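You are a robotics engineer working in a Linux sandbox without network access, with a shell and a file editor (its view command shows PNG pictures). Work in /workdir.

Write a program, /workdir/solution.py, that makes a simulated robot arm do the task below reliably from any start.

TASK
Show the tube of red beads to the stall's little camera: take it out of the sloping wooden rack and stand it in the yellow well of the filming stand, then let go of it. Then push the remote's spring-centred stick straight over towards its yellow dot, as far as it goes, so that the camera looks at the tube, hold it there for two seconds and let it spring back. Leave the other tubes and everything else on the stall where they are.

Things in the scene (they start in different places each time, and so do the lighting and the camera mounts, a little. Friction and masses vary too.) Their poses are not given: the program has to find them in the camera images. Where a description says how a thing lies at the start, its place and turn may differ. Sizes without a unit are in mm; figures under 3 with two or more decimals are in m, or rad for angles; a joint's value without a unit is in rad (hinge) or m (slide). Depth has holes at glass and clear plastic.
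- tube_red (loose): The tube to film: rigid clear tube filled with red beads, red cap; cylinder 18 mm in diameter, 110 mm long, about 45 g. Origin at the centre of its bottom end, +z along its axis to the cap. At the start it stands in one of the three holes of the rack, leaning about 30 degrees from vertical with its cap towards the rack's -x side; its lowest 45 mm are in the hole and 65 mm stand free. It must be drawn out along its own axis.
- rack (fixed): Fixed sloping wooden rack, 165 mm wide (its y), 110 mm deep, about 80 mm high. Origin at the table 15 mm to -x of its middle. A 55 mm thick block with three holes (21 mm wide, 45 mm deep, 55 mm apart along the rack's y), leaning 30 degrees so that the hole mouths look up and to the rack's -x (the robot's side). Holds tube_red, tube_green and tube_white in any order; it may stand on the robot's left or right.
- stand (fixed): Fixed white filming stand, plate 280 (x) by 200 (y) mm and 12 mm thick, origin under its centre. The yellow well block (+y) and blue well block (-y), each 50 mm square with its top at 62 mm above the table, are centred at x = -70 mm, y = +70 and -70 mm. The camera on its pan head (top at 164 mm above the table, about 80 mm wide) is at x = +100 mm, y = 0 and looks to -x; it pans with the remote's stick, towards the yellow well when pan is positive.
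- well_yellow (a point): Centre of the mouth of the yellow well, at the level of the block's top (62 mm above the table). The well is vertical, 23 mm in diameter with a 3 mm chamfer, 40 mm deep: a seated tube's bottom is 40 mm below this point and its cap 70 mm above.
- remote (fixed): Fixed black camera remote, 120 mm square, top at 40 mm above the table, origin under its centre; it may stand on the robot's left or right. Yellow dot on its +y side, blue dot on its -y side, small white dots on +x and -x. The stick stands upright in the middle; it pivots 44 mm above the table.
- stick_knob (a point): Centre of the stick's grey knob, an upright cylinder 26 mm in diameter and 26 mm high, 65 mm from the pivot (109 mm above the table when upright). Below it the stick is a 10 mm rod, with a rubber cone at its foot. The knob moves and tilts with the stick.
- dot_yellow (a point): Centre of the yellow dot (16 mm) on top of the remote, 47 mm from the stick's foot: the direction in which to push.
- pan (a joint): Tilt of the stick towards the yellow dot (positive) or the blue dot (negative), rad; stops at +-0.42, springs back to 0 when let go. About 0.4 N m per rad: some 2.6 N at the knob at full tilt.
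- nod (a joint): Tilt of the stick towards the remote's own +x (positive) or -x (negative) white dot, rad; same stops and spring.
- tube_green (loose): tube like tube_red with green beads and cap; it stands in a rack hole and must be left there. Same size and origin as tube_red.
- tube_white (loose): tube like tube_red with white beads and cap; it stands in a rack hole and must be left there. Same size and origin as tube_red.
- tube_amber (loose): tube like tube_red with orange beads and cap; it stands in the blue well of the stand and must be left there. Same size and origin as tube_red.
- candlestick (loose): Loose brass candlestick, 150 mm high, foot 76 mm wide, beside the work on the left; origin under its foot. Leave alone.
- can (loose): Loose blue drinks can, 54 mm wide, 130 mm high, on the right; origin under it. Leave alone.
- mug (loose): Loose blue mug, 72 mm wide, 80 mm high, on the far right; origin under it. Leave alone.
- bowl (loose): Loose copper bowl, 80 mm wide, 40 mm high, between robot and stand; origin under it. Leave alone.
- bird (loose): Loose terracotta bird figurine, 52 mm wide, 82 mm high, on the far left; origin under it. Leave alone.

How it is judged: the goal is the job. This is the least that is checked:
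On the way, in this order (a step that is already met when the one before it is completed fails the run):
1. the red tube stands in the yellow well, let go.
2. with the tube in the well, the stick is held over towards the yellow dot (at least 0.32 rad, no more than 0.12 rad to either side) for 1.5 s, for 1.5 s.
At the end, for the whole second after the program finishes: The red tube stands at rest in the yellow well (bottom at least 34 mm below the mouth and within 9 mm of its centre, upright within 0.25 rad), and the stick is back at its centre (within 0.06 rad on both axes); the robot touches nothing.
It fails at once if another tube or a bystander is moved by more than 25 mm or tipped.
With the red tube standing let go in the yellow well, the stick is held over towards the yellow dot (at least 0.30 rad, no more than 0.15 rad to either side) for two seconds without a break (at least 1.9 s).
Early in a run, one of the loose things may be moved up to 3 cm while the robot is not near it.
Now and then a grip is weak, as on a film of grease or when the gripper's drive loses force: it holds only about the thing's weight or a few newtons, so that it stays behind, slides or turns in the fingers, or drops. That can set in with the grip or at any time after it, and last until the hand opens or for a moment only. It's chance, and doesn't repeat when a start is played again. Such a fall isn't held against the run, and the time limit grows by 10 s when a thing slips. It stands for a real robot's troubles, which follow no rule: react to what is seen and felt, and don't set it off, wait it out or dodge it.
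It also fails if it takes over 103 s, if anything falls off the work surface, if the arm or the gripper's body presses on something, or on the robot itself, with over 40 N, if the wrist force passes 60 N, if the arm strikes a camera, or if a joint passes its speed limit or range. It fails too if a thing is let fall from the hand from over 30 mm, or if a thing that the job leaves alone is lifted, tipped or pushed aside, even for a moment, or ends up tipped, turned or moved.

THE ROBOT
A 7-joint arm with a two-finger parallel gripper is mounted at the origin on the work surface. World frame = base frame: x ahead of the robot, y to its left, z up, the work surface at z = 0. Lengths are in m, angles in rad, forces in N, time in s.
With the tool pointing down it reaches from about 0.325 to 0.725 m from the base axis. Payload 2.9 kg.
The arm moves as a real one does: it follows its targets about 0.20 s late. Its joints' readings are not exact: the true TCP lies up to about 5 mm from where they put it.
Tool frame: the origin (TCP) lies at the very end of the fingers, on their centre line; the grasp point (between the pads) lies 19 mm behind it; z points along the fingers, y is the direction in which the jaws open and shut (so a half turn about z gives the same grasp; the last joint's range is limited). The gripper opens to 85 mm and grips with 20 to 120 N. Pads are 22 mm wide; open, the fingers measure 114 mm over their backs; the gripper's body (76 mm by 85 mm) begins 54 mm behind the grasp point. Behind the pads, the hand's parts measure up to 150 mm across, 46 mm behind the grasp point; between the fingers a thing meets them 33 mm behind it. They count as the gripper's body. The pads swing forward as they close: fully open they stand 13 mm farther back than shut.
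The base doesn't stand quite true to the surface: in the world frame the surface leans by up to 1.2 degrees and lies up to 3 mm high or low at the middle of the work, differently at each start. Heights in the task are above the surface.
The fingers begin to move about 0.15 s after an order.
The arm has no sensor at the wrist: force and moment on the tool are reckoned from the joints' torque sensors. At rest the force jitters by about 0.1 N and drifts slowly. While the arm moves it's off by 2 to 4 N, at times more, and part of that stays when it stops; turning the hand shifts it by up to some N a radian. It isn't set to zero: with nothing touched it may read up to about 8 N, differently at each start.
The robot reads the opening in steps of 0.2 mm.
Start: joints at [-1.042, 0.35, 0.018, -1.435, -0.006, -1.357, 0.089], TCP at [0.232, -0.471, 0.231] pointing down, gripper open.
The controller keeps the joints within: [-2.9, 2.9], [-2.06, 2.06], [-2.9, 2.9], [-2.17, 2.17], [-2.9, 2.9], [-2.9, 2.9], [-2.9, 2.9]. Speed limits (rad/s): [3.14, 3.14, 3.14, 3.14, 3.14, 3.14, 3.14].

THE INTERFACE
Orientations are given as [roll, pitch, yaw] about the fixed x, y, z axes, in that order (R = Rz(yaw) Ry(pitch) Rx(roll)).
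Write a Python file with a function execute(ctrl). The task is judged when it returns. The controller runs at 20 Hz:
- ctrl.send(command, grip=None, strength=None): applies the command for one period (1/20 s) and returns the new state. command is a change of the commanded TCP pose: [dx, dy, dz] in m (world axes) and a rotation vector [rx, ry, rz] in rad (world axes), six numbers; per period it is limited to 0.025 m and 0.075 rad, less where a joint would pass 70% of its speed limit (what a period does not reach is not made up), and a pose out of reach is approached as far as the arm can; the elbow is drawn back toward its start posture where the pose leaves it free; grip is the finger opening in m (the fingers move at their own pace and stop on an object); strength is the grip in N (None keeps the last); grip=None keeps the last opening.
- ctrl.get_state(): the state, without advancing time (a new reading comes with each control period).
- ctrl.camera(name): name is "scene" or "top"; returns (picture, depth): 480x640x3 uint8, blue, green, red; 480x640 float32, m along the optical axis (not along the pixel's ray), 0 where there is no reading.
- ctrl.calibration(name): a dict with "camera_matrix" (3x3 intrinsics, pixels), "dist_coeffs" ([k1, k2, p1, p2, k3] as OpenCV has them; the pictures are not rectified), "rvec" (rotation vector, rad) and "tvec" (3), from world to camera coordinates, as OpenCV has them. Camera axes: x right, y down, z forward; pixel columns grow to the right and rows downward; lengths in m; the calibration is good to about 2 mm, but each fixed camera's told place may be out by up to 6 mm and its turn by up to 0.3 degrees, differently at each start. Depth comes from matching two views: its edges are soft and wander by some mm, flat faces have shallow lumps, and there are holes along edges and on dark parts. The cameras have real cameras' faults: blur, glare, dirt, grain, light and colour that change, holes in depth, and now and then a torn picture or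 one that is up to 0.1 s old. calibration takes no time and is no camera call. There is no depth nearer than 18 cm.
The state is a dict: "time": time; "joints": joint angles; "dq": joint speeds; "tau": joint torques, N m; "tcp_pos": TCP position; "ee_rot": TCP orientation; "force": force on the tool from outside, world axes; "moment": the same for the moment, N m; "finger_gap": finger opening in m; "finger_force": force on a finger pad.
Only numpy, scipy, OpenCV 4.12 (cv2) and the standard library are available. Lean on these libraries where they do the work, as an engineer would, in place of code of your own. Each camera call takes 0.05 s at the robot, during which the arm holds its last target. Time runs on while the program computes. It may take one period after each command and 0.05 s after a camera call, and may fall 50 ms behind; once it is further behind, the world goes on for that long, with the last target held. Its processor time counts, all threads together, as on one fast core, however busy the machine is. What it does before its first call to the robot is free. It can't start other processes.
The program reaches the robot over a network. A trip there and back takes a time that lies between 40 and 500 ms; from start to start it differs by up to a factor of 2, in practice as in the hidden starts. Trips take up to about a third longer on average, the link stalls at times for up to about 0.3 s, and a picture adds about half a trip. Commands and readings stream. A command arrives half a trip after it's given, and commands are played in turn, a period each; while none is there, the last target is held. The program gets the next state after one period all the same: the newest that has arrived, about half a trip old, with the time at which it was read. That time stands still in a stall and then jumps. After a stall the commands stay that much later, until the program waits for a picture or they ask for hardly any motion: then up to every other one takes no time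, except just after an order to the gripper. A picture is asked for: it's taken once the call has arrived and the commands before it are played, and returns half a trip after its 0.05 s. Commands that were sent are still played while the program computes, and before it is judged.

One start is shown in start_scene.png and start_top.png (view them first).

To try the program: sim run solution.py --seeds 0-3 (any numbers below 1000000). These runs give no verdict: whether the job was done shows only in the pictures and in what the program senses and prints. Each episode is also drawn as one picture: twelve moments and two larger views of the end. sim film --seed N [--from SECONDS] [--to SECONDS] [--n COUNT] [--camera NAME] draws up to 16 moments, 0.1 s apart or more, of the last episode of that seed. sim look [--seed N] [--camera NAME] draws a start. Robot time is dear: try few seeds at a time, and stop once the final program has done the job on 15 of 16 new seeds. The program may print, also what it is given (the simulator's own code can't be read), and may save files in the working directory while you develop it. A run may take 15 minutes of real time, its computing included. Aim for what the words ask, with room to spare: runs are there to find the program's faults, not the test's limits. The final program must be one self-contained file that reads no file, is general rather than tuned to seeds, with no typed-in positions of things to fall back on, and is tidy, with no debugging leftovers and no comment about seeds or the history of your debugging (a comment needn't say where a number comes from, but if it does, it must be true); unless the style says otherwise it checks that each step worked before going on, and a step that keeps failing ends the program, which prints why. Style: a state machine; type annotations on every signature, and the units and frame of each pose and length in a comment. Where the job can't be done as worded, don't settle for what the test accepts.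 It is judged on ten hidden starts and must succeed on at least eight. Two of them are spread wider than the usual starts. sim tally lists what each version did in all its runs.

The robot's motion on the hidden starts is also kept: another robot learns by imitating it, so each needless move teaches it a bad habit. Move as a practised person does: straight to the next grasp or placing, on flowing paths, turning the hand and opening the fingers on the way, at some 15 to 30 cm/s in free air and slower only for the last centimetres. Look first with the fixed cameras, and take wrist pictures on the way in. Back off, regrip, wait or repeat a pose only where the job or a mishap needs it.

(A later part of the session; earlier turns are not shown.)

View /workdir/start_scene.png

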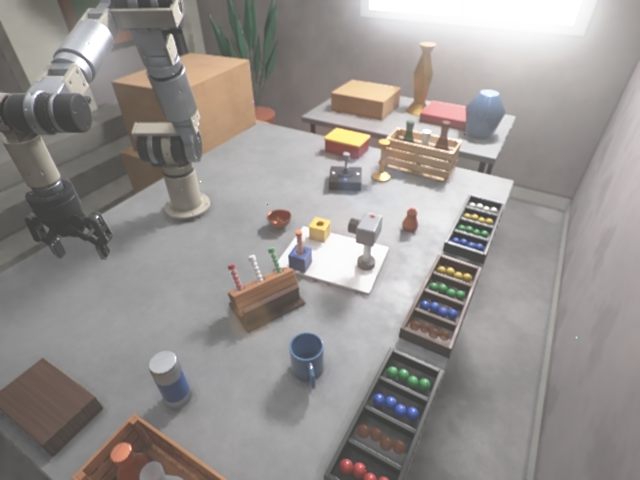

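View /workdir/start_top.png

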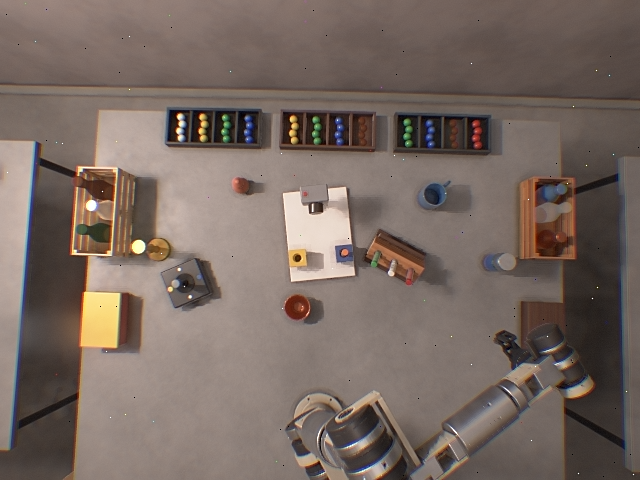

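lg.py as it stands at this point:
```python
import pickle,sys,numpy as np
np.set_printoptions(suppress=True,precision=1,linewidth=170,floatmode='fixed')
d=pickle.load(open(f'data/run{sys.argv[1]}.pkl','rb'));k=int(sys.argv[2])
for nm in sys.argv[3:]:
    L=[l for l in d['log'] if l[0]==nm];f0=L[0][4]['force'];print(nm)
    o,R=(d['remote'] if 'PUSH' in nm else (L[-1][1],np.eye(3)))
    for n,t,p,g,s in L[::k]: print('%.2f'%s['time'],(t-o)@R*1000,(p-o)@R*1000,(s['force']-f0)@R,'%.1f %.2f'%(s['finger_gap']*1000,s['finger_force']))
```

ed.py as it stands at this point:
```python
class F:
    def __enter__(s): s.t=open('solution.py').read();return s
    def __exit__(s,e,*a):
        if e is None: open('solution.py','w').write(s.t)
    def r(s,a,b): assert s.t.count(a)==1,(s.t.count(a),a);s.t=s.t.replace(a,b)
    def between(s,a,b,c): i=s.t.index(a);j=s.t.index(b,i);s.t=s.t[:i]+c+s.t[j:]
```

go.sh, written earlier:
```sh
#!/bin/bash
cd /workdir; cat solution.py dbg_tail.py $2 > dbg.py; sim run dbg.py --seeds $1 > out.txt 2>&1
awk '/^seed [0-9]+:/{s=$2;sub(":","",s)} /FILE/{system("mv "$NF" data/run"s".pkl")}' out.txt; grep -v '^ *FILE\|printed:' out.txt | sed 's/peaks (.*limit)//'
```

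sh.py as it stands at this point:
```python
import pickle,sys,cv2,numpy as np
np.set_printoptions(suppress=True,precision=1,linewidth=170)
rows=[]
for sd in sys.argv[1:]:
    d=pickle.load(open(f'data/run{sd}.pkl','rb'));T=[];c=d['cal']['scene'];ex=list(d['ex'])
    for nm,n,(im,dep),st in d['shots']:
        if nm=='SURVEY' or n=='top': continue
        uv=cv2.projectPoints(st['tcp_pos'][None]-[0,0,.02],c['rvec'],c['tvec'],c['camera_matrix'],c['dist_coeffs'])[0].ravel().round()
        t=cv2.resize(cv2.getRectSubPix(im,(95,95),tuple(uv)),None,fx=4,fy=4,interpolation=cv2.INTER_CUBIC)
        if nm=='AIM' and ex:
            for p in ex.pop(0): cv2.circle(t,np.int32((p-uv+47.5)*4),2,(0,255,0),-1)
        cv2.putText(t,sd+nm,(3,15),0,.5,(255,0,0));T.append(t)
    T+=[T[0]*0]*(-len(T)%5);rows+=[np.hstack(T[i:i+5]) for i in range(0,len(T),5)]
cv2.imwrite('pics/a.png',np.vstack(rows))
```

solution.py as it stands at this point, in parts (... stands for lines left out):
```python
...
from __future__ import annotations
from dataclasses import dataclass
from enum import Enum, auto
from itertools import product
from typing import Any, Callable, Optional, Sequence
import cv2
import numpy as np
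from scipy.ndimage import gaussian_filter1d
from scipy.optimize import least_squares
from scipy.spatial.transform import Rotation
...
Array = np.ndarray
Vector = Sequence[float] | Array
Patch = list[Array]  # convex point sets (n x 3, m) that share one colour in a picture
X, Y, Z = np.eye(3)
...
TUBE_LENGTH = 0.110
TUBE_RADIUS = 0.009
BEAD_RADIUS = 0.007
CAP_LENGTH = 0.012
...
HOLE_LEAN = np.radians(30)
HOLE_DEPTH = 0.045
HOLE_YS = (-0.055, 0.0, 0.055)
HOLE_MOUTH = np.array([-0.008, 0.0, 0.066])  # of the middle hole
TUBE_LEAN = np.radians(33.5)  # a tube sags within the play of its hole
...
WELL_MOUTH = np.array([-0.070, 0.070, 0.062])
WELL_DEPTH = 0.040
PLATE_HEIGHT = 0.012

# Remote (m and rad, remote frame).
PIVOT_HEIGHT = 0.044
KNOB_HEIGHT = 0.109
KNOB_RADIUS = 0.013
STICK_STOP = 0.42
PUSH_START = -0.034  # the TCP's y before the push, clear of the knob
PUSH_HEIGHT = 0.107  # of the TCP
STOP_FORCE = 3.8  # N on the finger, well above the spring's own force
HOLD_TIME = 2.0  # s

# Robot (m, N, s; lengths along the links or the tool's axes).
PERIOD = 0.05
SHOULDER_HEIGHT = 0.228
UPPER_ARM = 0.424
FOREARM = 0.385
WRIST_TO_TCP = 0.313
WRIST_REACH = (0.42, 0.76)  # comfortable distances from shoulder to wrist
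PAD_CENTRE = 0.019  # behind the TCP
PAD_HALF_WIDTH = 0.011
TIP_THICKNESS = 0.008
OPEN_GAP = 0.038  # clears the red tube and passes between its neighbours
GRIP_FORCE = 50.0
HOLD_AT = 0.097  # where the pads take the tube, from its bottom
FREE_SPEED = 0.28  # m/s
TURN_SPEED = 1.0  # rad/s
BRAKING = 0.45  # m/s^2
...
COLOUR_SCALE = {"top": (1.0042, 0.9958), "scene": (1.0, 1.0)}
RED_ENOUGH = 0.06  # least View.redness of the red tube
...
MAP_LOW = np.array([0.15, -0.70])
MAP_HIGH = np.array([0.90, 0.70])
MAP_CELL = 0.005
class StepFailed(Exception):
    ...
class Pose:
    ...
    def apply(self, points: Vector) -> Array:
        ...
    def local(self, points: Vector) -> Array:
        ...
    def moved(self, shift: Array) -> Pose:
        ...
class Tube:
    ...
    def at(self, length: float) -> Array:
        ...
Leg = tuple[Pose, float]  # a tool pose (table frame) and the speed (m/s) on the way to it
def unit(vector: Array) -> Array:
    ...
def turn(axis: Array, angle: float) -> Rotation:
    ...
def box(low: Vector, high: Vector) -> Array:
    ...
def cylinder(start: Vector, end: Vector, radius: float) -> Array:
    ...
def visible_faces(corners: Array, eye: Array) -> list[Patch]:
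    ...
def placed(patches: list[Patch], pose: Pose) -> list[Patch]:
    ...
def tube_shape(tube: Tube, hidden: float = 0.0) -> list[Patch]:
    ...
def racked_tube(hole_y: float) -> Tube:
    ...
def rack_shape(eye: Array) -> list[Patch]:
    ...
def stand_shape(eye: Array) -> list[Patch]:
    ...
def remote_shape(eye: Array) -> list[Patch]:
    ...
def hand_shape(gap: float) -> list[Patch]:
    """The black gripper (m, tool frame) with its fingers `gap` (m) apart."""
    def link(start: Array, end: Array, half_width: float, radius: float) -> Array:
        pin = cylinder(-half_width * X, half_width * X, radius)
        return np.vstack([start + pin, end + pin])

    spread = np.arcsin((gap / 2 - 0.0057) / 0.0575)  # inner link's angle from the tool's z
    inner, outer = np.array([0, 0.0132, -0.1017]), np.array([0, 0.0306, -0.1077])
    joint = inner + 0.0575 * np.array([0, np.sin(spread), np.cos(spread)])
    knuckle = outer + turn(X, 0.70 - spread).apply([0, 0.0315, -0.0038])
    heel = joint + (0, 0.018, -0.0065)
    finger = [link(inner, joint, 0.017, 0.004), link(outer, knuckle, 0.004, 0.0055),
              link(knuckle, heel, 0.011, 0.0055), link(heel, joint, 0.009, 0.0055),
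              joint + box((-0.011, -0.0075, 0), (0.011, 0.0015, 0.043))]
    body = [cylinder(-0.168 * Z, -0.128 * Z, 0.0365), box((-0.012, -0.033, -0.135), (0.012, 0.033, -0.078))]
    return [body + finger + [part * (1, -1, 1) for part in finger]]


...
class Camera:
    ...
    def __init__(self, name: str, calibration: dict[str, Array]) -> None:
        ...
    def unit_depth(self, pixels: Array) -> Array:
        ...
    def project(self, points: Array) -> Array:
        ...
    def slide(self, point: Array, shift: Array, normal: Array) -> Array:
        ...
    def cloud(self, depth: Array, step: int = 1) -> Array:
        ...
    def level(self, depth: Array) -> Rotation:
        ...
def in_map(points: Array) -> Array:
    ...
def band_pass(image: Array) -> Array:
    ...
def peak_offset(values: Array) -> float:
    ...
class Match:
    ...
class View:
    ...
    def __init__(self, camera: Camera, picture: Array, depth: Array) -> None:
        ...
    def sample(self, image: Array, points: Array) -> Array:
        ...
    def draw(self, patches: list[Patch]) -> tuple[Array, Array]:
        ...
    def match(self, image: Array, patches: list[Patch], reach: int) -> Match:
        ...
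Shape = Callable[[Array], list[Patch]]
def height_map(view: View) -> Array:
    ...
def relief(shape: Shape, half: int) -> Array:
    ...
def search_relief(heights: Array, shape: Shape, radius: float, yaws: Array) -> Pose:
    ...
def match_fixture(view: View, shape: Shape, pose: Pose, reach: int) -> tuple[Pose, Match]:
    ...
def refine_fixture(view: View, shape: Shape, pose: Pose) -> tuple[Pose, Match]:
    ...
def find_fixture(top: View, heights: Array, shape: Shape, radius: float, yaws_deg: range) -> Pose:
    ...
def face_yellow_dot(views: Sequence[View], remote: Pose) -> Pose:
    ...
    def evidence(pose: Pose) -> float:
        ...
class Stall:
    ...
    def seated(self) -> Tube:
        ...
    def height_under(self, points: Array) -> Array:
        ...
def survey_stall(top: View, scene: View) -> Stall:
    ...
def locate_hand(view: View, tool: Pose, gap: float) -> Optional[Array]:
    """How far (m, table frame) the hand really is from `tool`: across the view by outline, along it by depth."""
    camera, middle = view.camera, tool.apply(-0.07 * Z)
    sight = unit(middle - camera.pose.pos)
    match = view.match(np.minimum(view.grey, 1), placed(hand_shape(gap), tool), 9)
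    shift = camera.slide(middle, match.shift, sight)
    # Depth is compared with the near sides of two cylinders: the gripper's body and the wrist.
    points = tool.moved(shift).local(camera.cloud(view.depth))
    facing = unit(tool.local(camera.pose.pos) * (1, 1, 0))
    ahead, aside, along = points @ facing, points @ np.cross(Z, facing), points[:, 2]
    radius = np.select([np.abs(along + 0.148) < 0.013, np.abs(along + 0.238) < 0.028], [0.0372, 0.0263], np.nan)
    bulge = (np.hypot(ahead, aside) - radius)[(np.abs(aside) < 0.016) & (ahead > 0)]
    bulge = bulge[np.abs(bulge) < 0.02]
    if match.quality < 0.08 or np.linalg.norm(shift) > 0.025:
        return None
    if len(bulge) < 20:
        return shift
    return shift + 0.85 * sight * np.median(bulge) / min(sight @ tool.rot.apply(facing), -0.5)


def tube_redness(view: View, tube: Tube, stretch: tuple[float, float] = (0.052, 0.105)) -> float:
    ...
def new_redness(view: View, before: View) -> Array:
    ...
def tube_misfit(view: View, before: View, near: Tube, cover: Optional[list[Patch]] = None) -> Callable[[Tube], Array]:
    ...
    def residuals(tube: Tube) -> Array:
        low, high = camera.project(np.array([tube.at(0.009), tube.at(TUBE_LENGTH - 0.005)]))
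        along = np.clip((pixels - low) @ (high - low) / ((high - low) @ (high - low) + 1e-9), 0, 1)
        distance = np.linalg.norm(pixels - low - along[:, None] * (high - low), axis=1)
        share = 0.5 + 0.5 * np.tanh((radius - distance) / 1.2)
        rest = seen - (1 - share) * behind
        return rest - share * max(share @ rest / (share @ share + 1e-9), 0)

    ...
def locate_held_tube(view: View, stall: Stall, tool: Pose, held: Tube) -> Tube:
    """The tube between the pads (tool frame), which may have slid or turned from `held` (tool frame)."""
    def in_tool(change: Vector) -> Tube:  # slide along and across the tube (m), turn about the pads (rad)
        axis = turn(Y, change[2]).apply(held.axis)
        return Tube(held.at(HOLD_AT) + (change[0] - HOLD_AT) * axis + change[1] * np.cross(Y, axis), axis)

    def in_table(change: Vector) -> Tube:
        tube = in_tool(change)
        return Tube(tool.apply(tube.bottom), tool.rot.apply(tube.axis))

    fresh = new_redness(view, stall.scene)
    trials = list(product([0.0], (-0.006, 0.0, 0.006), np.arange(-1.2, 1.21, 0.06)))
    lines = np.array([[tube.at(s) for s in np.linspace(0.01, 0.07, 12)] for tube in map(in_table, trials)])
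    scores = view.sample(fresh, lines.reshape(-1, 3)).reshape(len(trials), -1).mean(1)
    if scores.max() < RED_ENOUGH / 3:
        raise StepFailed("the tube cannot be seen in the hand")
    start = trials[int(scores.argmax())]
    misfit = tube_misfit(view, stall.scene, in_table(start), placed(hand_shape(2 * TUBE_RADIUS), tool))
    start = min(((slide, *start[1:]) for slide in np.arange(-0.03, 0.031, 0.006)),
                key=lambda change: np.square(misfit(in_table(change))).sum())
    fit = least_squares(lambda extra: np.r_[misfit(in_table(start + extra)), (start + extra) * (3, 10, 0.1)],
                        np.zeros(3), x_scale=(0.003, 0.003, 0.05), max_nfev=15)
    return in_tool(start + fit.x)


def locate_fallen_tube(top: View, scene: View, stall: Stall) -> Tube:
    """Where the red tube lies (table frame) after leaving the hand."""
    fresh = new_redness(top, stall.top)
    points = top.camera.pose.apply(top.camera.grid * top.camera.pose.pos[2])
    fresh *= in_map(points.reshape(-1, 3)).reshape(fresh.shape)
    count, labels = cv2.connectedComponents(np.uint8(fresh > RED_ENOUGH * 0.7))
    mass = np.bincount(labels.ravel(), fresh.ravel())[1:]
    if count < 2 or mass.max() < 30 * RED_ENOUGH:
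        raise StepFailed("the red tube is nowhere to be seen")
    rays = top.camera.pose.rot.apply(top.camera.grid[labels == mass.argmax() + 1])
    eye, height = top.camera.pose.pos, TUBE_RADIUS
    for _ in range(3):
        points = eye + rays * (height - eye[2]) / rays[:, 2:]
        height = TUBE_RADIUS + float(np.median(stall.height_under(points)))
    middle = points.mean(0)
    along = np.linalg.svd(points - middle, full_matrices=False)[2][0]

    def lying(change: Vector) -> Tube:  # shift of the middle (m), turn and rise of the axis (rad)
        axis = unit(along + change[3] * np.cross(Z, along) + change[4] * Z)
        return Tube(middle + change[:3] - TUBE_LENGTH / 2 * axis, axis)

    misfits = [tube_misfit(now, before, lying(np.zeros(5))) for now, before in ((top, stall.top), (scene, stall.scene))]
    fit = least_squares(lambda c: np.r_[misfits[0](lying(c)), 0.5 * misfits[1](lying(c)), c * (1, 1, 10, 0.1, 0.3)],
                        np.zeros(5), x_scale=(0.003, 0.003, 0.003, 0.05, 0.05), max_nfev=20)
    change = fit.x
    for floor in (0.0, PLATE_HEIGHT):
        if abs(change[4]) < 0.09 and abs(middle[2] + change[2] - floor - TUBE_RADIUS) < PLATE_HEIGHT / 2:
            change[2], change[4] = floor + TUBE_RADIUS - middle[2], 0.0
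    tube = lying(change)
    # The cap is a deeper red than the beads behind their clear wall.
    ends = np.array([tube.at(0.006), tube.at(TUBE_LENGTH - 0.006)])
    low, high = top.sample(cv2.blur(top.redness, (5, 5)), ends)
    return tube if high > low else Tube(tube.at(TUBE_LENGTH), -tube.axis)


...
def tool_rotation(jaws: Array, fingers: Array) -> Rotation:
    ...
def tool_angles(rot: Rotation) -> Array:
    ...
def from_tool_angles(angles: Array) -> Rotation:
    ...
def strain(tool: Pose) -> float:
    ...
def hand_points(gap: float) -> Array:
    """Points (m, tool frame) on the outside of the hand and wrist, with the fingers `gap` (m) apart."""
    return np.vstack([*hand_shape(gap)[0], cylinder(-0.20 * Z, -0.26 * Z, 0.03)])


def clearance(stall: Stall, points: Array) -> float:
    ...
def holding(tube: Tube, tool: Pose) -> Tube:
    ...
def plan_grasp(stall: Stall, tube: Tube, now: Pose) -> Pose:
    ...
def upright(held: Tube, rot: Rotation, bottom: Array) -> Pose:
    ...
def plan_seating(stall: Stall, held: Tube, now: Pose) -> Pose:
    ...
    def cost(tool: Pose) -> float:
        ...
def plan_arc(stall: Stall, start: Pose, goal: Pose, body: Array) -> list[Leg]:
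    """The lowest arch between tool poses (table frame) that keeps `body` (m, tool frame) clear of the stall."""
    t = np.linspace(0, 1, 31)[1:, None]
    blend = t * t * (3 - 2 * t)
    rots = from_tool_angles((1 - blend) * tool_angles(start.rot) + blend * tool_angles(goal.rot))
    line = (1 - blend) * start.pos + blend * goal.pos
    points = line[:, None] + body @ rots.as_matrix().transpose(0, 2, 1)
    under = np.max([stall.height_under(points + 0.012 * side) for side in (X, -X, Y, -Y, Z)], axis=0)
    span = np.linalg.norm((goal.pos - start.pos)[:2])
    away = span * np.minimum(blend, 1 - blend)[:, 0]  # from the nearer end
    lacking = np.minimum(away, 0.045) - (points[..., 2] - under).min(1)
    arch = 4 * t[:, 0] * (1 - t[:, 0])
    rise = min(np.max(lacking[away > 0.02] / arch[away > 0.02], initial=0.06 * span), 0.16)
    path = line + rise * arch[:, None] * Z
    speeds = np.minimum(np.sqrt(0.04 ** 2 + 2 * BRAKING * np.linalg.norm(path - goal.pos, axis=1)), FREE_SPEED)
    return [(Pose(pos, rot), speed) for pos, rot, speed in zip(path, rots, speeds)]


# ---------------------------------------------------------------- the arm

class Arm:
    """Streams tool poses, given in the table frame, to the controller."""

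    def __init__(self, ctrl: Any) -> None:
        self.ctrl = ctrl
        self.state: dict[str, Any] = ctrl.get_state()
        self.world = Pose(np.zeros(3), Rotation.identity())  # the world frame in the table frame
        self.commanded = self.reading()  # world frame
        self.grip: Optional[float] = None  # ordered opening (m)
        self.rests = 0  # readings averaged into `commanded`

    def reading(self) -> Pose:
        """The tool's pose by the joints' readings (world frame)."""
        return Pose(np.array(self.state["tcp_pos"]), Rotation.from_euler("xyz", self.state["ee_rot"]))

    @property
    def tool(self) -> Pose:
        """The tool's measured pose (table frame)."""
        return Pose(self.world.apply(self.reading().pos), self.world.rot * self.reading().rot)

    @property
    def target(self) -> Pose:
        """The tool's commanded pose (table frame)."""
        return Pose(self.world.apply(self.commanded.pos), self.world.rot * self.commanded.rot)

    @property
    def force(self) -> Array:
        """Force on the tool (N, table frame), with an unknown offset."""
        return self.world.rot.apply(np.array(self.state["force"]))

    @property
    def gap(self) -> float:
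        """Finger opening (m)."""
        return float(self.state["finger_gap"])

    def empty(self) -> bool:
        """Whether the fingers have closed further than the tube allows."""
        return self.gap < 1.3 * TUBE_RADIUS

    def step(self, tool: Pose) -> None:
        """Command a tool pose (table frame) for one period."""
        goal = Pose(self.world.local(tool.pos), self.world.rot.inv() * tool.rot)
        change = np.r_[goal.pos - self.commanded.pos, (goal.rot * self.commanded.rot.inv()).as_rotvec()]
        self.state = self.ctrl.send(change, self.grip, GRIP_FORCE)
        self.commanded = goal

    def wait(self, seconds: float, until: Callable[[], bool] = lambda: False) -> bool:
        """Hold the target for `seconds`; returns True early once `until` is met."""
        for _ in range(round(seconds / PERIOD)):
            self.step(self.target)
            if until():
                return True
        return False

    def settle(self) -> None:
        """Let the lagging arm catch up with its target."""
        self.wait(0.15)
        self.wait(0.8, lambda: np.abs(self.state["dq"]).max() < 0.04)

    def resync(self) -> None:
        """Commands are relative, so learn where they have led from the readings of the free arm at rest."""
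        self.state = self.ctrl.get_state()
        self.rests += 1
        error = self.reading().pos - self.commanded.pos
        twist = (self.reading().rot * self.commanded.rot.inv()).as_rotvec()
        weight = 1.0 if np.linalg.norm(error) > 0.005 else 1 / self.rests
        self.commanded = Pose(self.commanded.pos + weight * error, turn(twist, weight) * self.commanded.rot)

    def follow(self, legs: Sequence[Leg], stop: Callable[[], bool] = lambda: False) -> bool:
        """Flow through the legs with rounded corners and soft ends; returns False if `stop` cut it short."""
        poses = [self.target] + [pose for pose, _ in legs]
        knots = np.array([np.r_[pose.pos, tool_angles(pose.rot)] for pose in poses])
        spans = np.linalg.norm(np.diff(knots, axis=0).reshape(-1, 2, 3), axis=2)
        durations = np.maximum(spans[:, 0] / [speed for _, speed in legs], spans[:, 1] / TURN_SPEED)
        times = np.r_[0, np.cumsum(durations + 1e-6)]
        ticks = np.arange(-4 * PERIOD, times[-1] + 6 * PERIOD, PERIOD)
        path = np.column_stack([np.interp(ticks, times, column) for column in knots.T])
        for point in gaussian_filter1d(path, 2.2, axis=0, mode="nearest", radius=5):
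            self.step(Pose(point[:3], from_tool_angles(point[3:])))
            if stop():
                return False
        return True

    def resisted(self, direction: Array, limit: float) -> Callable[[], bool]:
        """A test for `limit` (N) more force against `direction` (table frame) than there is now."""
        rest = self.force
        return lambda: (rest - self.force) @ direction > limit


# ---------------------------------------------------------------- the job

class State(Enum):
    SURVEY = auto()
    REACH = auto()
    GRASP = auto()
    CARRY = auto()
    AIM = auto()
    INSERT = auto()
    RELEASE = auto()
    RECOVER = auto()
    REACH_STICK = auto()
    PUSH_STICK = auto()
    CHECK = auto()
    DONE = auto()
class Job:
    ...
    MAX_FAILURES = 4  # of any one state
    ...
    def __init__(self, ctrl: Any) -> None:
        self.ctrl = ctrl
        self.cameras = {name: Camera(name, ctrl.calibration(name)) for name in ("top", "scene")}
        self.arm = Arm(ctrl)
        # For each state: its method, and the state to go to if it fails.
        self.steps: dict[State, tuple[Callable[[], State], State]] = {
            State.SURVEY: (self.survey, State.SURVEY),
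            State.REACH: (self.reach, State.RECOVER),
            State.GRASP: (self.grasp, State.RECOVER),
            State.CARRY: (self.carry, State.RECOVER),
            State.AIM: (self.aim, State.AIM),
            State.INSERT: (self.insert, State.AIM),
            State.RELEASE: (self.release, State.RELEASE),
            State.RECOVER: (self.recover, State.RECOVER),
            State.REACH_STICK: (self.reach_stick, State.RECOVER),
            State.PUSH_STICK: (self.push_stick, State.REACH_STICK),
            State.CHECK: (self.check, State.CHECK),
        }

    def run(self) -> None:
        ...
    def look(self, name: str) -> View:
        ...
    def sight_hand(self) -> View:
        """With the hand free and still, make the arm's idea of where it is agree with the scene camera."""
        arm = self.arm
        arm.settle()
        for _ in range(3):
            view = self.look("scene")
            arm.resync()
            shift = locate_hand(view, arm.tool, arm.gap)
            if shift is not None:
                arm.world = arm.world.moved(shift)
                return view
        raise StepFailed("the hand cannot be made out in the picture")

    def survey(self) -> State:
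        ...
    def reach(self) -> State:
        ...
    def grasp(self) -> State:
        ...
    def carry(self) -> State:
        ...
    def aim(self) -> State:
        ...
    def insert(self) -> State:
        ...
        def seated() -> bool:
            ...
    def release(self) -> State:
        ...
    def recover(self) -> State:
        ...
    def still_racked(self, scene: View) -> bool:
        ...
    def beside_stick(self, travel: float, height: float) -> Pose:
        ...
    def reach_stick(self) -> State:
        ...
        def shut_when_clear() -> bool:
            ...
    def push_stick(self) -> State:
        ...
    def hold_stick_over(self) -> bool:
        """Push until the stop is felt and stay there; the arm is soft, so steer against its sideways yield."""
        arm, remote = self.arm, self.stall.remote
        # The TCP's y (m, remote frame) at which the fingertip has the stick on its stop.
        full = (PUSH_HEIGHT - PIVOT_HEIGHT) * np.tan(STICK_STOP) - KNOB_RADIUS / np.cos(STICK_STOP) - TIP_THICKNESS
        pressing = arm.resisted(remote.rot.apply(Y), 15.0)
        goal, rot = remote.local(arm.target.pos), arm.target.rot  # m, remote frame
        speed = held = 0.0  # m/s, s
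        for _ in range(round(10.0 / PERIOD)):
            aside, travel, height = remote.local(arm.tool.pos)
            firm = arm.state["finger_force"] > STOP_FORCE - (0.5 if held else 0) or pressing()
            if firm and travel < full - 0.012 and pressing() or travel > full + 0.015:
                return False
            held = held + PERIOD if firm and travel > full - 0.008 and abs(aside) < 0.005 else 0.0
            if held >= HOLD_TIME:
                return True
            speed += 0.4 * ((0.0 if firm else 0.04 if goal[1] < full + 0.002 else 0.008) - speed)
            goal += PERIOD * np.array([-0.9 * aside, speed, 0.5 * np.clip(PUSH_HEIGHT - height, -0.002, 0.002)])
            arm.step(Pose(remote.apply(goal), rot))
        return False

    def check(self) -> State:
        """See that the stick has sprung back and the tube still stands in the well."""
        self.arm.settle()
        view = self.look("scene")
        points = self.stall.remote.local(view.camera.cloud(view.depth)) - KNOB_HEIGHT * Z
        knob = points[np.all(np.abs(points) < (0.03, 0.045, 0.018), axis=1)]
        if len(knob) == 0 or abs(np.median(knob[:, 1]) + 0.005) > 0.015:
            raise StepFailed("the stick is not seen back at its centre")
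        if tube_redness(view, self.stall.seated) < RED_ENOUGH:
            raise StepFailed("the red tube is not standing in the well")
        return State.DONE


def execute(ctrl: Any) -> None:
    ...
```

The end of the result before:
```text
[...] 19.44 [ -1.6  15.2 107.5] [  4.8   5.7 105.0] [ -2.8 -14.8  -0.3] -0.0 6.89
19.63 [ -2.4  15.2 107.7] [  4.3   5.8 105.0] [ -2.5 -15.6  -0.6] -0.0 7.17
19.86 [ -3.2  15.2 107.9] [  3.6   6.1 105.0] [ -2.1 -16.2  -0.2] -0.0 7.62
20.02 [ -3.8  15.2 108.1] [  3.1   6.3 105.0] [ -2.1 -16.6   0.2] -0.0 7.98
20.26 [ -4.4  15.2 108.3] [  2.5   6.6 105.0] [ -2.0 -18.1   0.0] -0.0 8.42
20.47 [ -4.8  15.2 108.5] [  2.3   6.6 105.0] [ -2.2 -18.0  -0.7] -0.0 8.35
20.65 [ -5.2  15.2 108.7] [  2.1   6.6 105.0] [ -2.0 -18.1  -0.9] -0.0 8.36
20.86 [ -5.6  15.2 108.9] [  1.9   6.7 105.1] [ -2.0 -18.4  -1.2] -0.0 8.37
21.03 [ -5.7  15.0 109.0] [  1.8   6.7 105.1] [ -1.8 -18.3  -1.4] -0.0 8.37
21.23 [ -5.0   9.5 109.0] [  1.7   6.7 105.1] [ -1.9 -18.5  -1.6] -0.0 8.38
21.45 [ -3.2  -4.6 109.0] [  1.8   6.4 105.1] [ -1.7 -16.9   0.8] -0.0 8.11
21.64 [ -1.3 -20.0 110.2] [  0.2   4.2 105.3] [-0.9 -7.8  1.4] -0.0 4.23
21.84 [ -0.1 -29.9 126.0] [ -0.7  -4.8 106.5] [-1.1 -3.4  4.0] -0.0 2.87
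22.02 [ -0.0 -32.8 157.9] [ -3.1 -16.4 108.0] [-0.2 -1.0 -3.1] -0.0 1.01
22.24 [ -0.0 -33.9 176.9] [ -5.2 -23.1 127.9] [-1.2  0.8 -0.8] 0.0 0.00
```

```bash
cd /workdir; sed -i 's/-\[0,0,.02\]/+[0,0,.01]/; s/(95,95)/(125,125)/; s/fx=4,fy=4/fx=3,fy=3/; s/47.5)\*4/62.5)*3/' sh.py; python3 sh.py 0 3; python3 lg.py 3 4 INSERT;python3 lg.py 0 4 INSERT
```

View /workdir/pics/a.png

```text
INSERT
10.32 [-5.0 -1.1 70.7] [-5.1 -1.7 70.7] [0.0 0.0 0.0] 16.7 48.71
10.51 [-4.5 -1.0 69.0] [-5.1 -1.0 70.5] [-0.4  0.0 -0.0] 16.7 48.71
10.73 [-2.0 -0.4 59.3] [-5.2  0.1 70.3] [-0.1 -0.2 -0.5] 16.7 48.71
10.90 [-0.1 -0.0 47.4] [-4.3  1.4 68.1] [-0.4 -0.0  0.4] 16.7 48.71
11.08 [-0.0  0.0 39.7] [-1.4  1.7 60.2] [ 0.2  0.1 -0.2] 16.7 48.72
11.31 [-0.0  0.0 34.5] [ 0.9  1.6 48.7] [-0.0 -0.5 -1.2] 16.7 48.72
11.52 [-0.0  0.0 29.0] [ 0.3  1.4 40.6] [-0.5  0.1 -1.7] 16.7 48.71
11.73 [-0.0  0.0 20.9] [-0.0  1.4 34.6] [-0.9 -0.1 -1.5] 16.7 48.71
11.90 [-0.0  0.0 11.0] [-0.1  1.4 29.8] [-0.6  0.1 -1.7] 16.7 48.71
12.13 [-0.0  0.0  2.7] [-0.1  1.4 20.5] [-0.2  0.4 -1.8] 16.7 48.71
12.33 [-0.0  0.0  0.1] [-0.2  1.4 10.9] [ 0.3 -0.2 -1.4] 16.7 48.71
INSERT
13.32 [ 1.0  2.7 70.2] [ 1.0  2.6 70.2] [0.0 0.0 0.0] 16.9 48.79
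13.48 [ 0.9  2.4 68.5] [ 1.0  2.7 70.3] [-0.3  0.2 -0.0] 16.9 48.79
13.72 [ 0.4  1.0 58.6] [ 1.1  2.7 70.3] [-0.2  0.1 -0.1] 16.9 48.79
13.93 [ 0.0  0.1 46.8] [ 0.7  2.2 69.0] [-1.0 -0.2  1.0] 16.9 48.79
14.10 [ 0.0  0.0 39.4] [-0.5  1.2 60.6] [-1.4  0.5  1.1] 16.9 48.79
14.33 [ 0.0  0.0 34.2] [-0.7  0.2 48.3] [-2.0 -0.0  0.7] 16.9 48.79
14.50 [ 0.0 -0.0 28.6] [ 1.6  0.1 43.3] [-1.3 -0.3  1.6] 16.9 48.79
14.73 [-0.0 -0.0 20.3] [ 0.8  0.1 35.8] [-1.8 -0.5  0.3] 16.9 48.79
14.89 [ 0.0 -0.0 10.4] [ 0.4  0.0 31.0] [-1.2 -0.8  0.7] 16.9 48.79
15.12 [0.0 0.0 2.3] [ 0.1  0.0 22.1] [-2.1 -0.6  1.1] 16.9 48.79
15.32 [ 0.0 -0.0  0.1] [ 0.0  0.0 12.2] [-1.9 -1.1  1.3] 16.9 48.79
```

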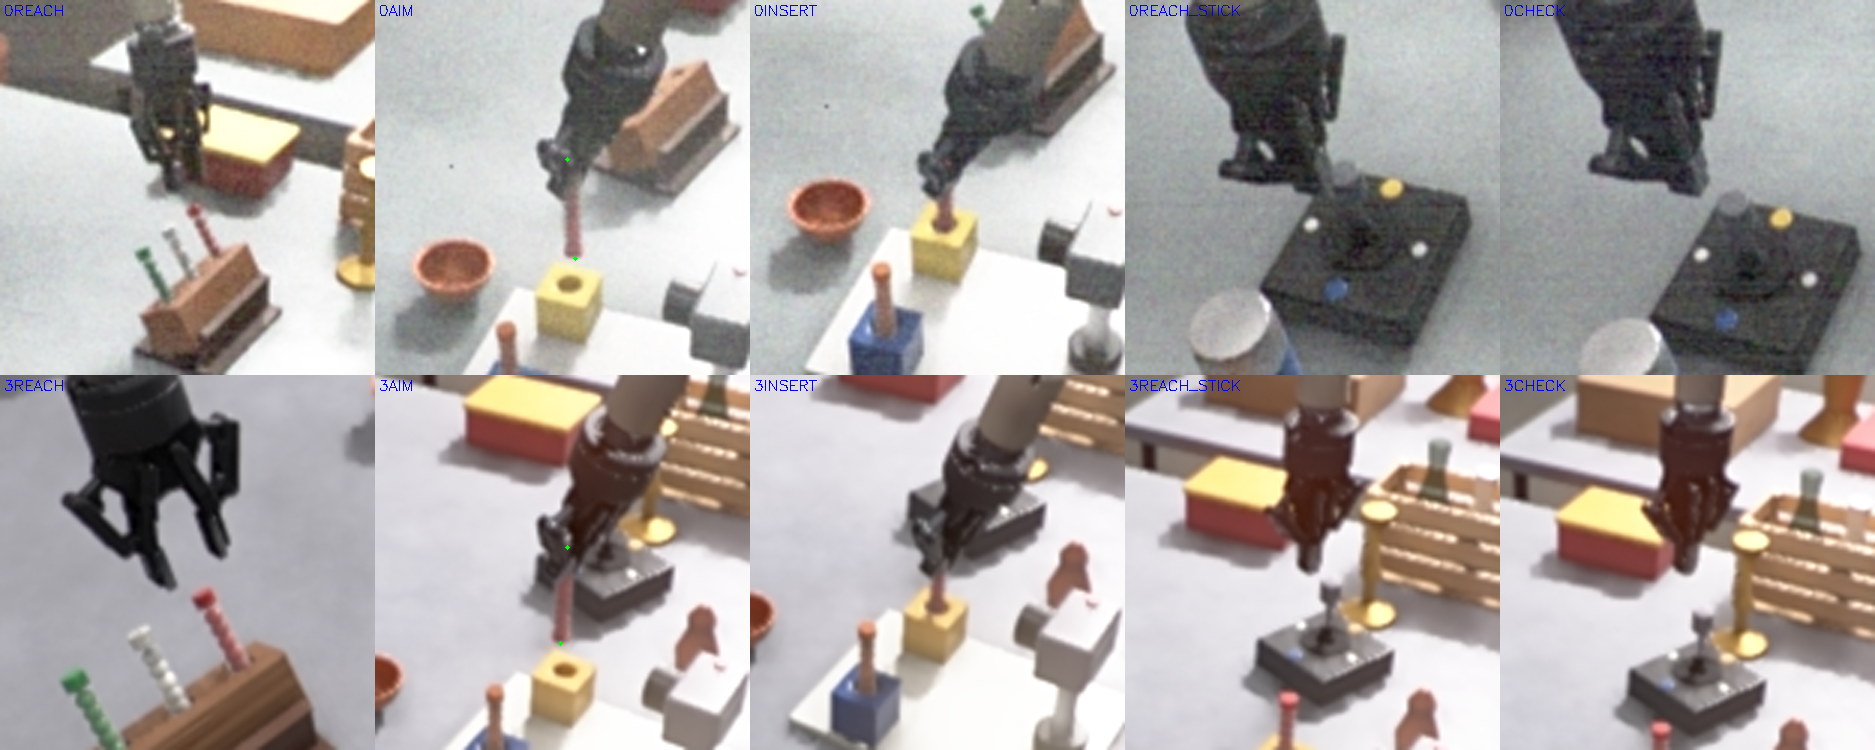

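```bash
cd /workdir; python3 - <<'E'
from ed import F
with F() as f:
    f.r("    match = view.match(np.minimum(view.grey, 1), placed(hand_shape(gap), tool), 9)\n","    reach = int(0.022 * camera.matrix[0, 0] / camera.pose.local(middle)[2]) + 1  # pixels\n    match = view.match(np.minimum(view.grey, 1), placed(hand_shape(gap), tool), reach)\n")
    f.r('"""The black gripper (m','"""The black gripper and the wrist behind it (m')
    f.r("    return [body + finger + [part * (1, -1, 1) for part in finger]]","    wrist = [cylinder(-0.168 * Z, -0.203 * Z, 0.020), cylinder(-0.203 * Z, -0.270 * Z, 0.0263)]\n    return [body + finger + [part * (1, -1, 1) for part in finger], wrist]")
    f.r("np.vstack([*hand_shape(gap)[0], cylinder(-0.20 * Z, -0.26 * Z, 0.03)])","np.vstack([part for patch in hand_shape(gap) for part in patch])")
    f.r("if match.quality < 0.08 or np.linalg.norm(shift) > 0.025:","if match.quality < 0.05:")
    f.r("""    fit = least_squares(lambda extra: np.r_[misfit(in_table(start + extra)), (start + extra) * (3, 10, 0.1)],
                        np.zeros(3), x_scale=(0.003, 0.003, 0.05), max_nfev=15)
""","""
    def residuals(extra: Array) -> Array:  # a slight turn is more likely grain than a slip
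        slide, across, angle = change = start + extra
        return np.r_[misfit(in_table(change)), 3 * slide, 10 * across, 0.2 * np.tanh(angle / 0.1)]

    fit = least_squares(residuals, np.zeros(3), x_scale=(0.003, 0.003, 0.05), max_nfev=15)
""")
    f.r("tube.at(0.009), tube","tube.at(0.008), tube")
    f.between("        for _ in range(3):\n            view = self.look","        raise StepFailed(\"the hand cannot",'''        usual = 0.008 if arm.rests else 0.014  # m; a larger shift must show in two pictures
        previous = np.zeros(3)
        for _ in range(4):
            view = self.look("scene")
            arm.resync()
            shift = locate_hand(view, arm.tool, arm.gap)
            if shift is None:
                continue
            if np.linalg.norm(shift) < usual or np.linalg.norm(shift - previous) < 0.004:
                arm.world = arm.world.moved(shift)
                return view
            previous = shift
''')
    f.r("PUSH_START = -0.034","PUSH_START = -0.037");f.r("TIP_THICKNESS = 0.008","TIP_THICKNESS = 0.010")
    f.r("STOP_FORCE = 3.8  # N on the finger, well above the spring's own force","STOP_FORCE = 5.5  # N, the finger pad's reading to hold against the stop")
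    f.between("        pressing = arm.resisted(remote","    def check(",'''        jammed = arm.resisted(remote.rot.apply(Y), 28.0)
        goal, rot = remote.local(arm.target.pos), arm.target.rot  # m, remote frame
        soft = remote.rot.inv().apply(unit(np.cross(Z, remote.pos)))  # the arm yields most around its base
        speed = held = 0.0  # m/s, s
        for _ in range(round(10.0 / PERIOD)):
            aside, travel, height = remote.local(arm.tool.pos)
            pressure = arm.state["finger_force"]
            if jammed() or travel > full + 0.015:
                return False
            at_stop = travel > full - 0.005 and pressure > (0.7 if held else 0.85) * STOP_FORCE
            held = held + PERIOD if at_stop and abs(aside) < 0.005 else 0.0
            if held >= HOLD_TIME:
                return True
            wanted = STOP_FORCE if travel > full - 0.003 else 1.5 * STOP_FORCE
            creep = np.clip(0.003 * (wanted - pressure), -0.001, 0.007)
            speed += 0.4 * ((0.04 if goal[1] < full + 0.002 and not at_stop else creep) - speed)
            steer = 0.3 * soft[0] * soft[1] * speed - 0.9 * aside
            goal += PERIOD * np.array([steer, speed, 0.5 * np.clip(PUSH_HEIGHT - height, -0.002, 0.002)])
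            arm.step(Pose(remote.apply(goal), rot))
        return False

''')
E
cat > sm.py <<'E'
import pickle,sys,numpy as np
np.set_printoptions(suppress=True,precision=1,linewidth=170,floatmode='fixed')
for sd in sys.argv[1:]:
    d=pickle.load(open(f'data/run{sd}.pkl','rb'));print(sd,end=' ')
    for nm in('GRASP','CARRY','INSERT','REACH_STICK','PUSH_STICK'):
        L=[l for l in d['log'] if l[0]==nm]
        if not L: continue
        F=np.array([l[4]['force'] for l in L]);print(nm[:5],'%.0f'%np.linalg.norm(F-F[0],axis=1).max(),end=' ')
        if nm in('CARRY','INSERT'):print('ff%.0f'%min(l[4]['finger_force'] for l in L[3:]),end=' ')
    if L:
        o,R=d['remote'];P=np.array([(l[2]-o)@R for l in L])*1e3;ff=np.array([l[4]['finger_force'] for l in L]);t=np.array([l[4]['time'] for l in L]);k=P[:,1]>P[:,1].max()-2.5
        i=np.argmax(P[:,1]>-8)
        print('| touch %.0f max %.1f hold %.1fs aside %.1f..%.1f ff@%.0f %.1f end %.1f'%(P[np.argmax(ff>.1),1],P[:,1].max(),np.ptp(t[k]),P[k,0].min(),P[k,0].max(),P[i,1],ff[i],np.median(ff[k])),end='')
    print()
E
./go.sh 4-11; python3 sm.py 4 5 6 7 8 9 10 11
```

```text
seed 4: ran (27.86 s, 0.47 s of it while the program computed)
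  : {'wrist_N': 16.52, 'joint_speed': 0.66}
    [SURVEY 0.0] r0.31 r0.19 r0.02 r0.00 r0.07 r0.01 r0.31 r0.19 [REACH 0.9]   hand [-6.2  0.2 -3.3] ang [-23.5 -13.6  -0.1] q0.26
    r0.19 r0.19 [GRASP 6.1] [CARRY 8.0] [AIM 10.8]   hand [2.7 3.4 3.2] ang [-3.5 20.   0. ] q0.27
      held d [ 0.6 -0.  -4.6] turn 2.3
    [INSERT 11.5] r0.14 [RELEASE 14.1] [REACH_STICK 14.5]   hand [ 3.3 -1.4 -2.7] ang [-22.7   0.1   0. ] q0.30
    r0.21 [PUSH_STICK 18.4] [CHECK 25.7] r0.22 Done: the red tube stands in the yellow well and has been shown to the camera.
seed 5: ran (26.31 s, 0.47 s of it while the program computed)
  : {'wrist_N': 13.21, 'joint_speed': 0.35}
    [SURVEY 0.0] r0.15 r0.31 r0.01 r0.00 r0.01 r0.00 r0.15 r0.31 [REACH 1.1]   hand [ 4.8 -0.4 -2.2] ang [ -1.3 -13.4  -0. ] q0.37
    r0.30 r0.31 [GRASP 3.8] [CARRY 5.6] [AIM 9.9]   hand [-4.4 -3.4  2.2] ang [-1.1 20.1  0. ] q0.18
      held d [-2.5  0.  -5.1] turn -0.8
    [INSERT 11.3] r0.11 [RELEASE 13.8] [REACH_STICK 14.2]   hand [-2.5 -2.5 -2.2] ang [-31.5   0.    0. ] q0.19
    r0.28 [PUSH_STICK 17.0] [CHECK 24.2] r0.29 Done: the red tube stands in the yellow well and has been shown to the camera.
seed 6: ran (30.46 s, 0.53 s of it while the program computed)
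  : {'wrist_N': 17.83, 'joint_speed': 0.66}
    [SURVEY 0.0] r0.09 r0.01 r0.33 r0.14 r0.02 r0.00 r0.33 r0.14 [REACH 1.2]   hand [-2.9  3.  -8.6] ang [-13.9 -13.4  -0.1] q0.15
    r0.15 r0.14 [GRASP 6.8] [CARRY 8.7] [AIM 12.0]   hand [ 4.   2.7 12. ] ang [-3.8 20.1 -0. ] q0.24
      hand [3.3 2.1 9.3] ang [-4.  20.2 -0. ] q0.25
      held d [-1.   0.1 -9.5] turn 0.7
    [INSERT 13.4] r0.10 [RELEASE 16.5] [REACH_STICK 17.0]   hand [ 1.4 -0.4 -2.5] ang [-11.5  -0.2   0. ] q0.35
    r0.16 [PUSH_STICK 20.6] [CHECK 28.0] r0.20 Done: the red tube stands in the yellow well and has been shown to the camera.
seed 7: ran (34.48 s, 0.57 s of it while the program computed)
  : {'wrist_N': 16.11, 'joint_speed': 0.26}
    [SURVEY 0.0] r0.00 r0.00 r0.00 r0.00 r0.31 r0.18 r0.31 r0.18 [REACH 1.3]   hand [-0.7  4.1 -3.2] ang [-14.3  -7.   -0. ] q0.51
    r0.18 r0.18 [GRASP 5.0] [CARRY 7.0] CARRY failed: the tube slipped out of the fingers.
    [RECOVER 8.4] r0.19 r0.18 [REACH 8.9]   hand [-0.6  1.3 -0.3] ang [-14.1  -6.7  -0. ] q0.53
    r0.18 r0.18 [GRASP 10.8] [CARRY 12.9] [AIM 15.9]   hand [-0.  -0.1  0.8] ang [-13.9  26.8   0.1] q0.21
      held d [-3.7  0.9 -2.8] turn -0.2
    [INSERT 17.3] r0.06 [RELEASE 20.0] [REACH_STICK 20.6]   hand [-2.  -1.4  1. ] ang [21.8  0.  -0. ] q0.14
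    r0.13 [PUSH_STICK 24.2] [CHECK 32.0] r0.12 Done: the red tube stands in the yellow well and has been shown to the camera.
seed 8: ran (32.82 s, 0.46 s of it while the program computed)
  : {'wrist_N': 19.99, 'joint_speed': 0.28}
    [SURVEY 0.0] r0.11 r0.00 r0.06 r0.00 r0.25 r0.23 r0.25 r0.23 [REACH 1.2]   hand [ 2.4 -3.8  1.7] ang [ 17.7 -13.3  -0.1] q0.17
    r0.23 r0.23 [GRASP 7.1] [CARRY 9.0] [AIM 12.8]   hand [5.1 6.3 0.3] ang [17.6 20.1  0. ] q0.18
      hand [5.2 6.  0.8] ang [17.6 20.1 -0. ] q0.18
      held d [-2.5 -0.8 -0.2] turn -1.3
    [INSERT 15.0] r0.19 [RELEASE 17.9] [REACH_STICK 18.4]   hand [ 0.6 -0.8 -2.1] ang [-9.1  0.   0. ] q0.34
    r0.23 [PUSH_STICK 22.8] [CHECK 30.3] r0.23 Done: the red tube stands in the yellow well and has been shown to the camera.
seed 9: ran (26.87 s, 0.48 s of it while the program computed)
  : {'wrist_N': 15.7, 'joint_speed': 0.18}
    [SURVEY 0.0] r0.00 r0.01 r0.00 r0.00 r0.23 r0.26 r0.23 r0.26 [REACH 0.9]   hand [-2.2  8.9  2.1] ang [-17.5 -13.7  -0.4] q0.43
    r0.25 r0.26 [GRASP 4.2] [CARRY 6.1] [AIM 9.5]   hand [-3.3 -1.6  3.5] ang [-7.8 20.1 -0. ] q0.16
      held d [ 1.9 -0.3 -2.3] turn 1.6
    [INSERT 10.6] r0.12 [RELEASE 13.2] [REACH_STICK 13.6]   hand [-1.5  0.9  0.2] ang [28.7  0.1 -0. ] q0.22
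    r0.19 [PUSH_STICK 16.8] [CHECK 24.6] r0.20 Done: the red tube stands in the yellow well and has been shown to the camera.
seed 10: ran (33.24 s, 0.75 s of it while the program computed)
  : {'wrist_N': 20.47, 'joint_speed': 0.63}
    [SURVEY 0.0] r0.00 r0.00 r0.29 r0.18 r0.08 r0.00 r0.29 r0.18 [REACH 1.1]   hand [ 3.   1.5 -1.2] ang [ -6.7 -13.6   0.1] q0.23
    r0.15 r0.18 [GRASP 6.7] [CARRY 8.6] CARRY failed: the tube slipped out of the fingers.
    [RECOVER 9.8] r0.17 r0.18 [REACH 10.2]   hand [-1.1  2.   0.5] ang [ -7.3 -13.6  -0.3] q0.22
    r0.15 r0.18 [GRASP 12.1] [CARRY 14.1] [AIM 16.9]   hand [2.2 1.2 3.1] ang [-7.1 20.3  0.1] q0.16
      held d [ 2.7 -0.3 -4.6] turn 1.1
    [INSERT 17.7] r0.13 [RELEASE 20.3] [REACH_STICK 20.7]   hand [ 1.4  0.9 -2.4] ang [23.5  0.1  0.1] q0.37
    r0.16 [PUSH_STICK 24.4] [CHECK 30.9] r0.16 Done: the red tube stands in the yellow well and has been shown to the camera.
seed 11: ran (30.22 s, 0.52 s of it while the program computed)
  : {'wrist_N': 19.09, 'joint_speed': 0.47}
    [SURVEY 0.0] r0.00 r0.00 r0.22 r0.19 r0.03 r0.02 r0.22 r0.19 [REACH 1.1]   hand [-8.6 -2.8  3. ] ang [-38.6 -13.6  -0.1] q0.38
    r0.20 r0.19 [GRASP 6.5] [CARRY 8.6] [AIM 12.0]   hand [4.1 4.6 0.7] ang [ 1.4 20.   0. ] q0.31
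      held d [ 2.5  0.1 -4.1] turn 0.3
    [INSERT 12.9] r0.22 [RELEASE 15.6] [REACH_STICK 16.1]   hand [ 2.8 -3.  -1.8] ang [-25.3   0.1   0. ] q0.32
    r0.25 [PUSH_STICK 20.3] [CHECK 27.8] r0.25 Done: the red tube stands in the yellow well and has been shown to the camera.
seed 4 drawn, picture: /workdir/pics/film_21_4.png
seed 5 drawn, picture: /workdir/pics/film_21_5.png
seed 6 drawn, picture: /workdir/pics/film_21_6.png
seed 7 drawn, picture: /workdir/pics/film_21_7.png
seed 8 drawn, picture: /workdir/pics/film_21_8.png
seed 9 drawn, picture: /workdir/pics/film_21_9.png
seed 10 drawn, picture: /workdir/pics/film_21_10.png
seed 11 drawn, picture: /workdir/pics/film_21_11.png
8 run
4 GRASP 2 CARRY 5 ff49 INSER 2 ff49 REACH 5 PUSH_ 17 | touch -27 max 6.8 hold 3.3s aside -0.1..1.6 ff@-5 2.6 end 5.8
5 GRASP 3 CARRY 6 ff49 INSER 3 ff49 REACH 5 PUSH_ 13 | touch -23 max 9.1 hold 3.3s aside -0.5..1.5 ff@-8 2.5 end 5.8
6 GRASP 5 CARRY 5 ff49 INSER 3 ff49 REACH 3 PUSH_ 20 | touch -25 max 7.4 hold 3.4s aside -0.3..1.5 ff@-6 2.4 end 5.8
7 GRASP 7 CARRY 10 ff0 INSER 2 ff6 REACH 3 PUSH_ 17 | touch -22 max 9.5 hold 3.6s aside -2.2..0.2 ff@-7 2.5 end 5.3
8 GRASP 6 CARRY 8 ff48 INSER 3 ff48 REACH 7 PUSH_ 20 | touch -26 max 8.4 hold 3.3s aside -0.5..1.7 ff@-3 2.8 end 6.2
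9 GRASP 4 CARRY 5 ff49 INSER 2 ff49 REACH 7 PUSH_ 16 | touch -20 max 9.7 hold 3.4s aside -1.0..0.3 ff@-8 2.1 end 5.4
10 GRASP 3 CARRY 7 ff0 INSER 1 ff49 REACH 5 PUSH_ 21 | touch -28 max 5.9 hold 2.9s aside -1.1..1.0 ff@-7 2.5 end 6.4
11 GRASP 1 CARRY 4 ff49 INSER 2 ff49 REACH 4 PUSH_ 21 | touch -26 max 7.9 hold 3.3s aside -0.3..1.4 ff@-7 2.3 end 5.9
```

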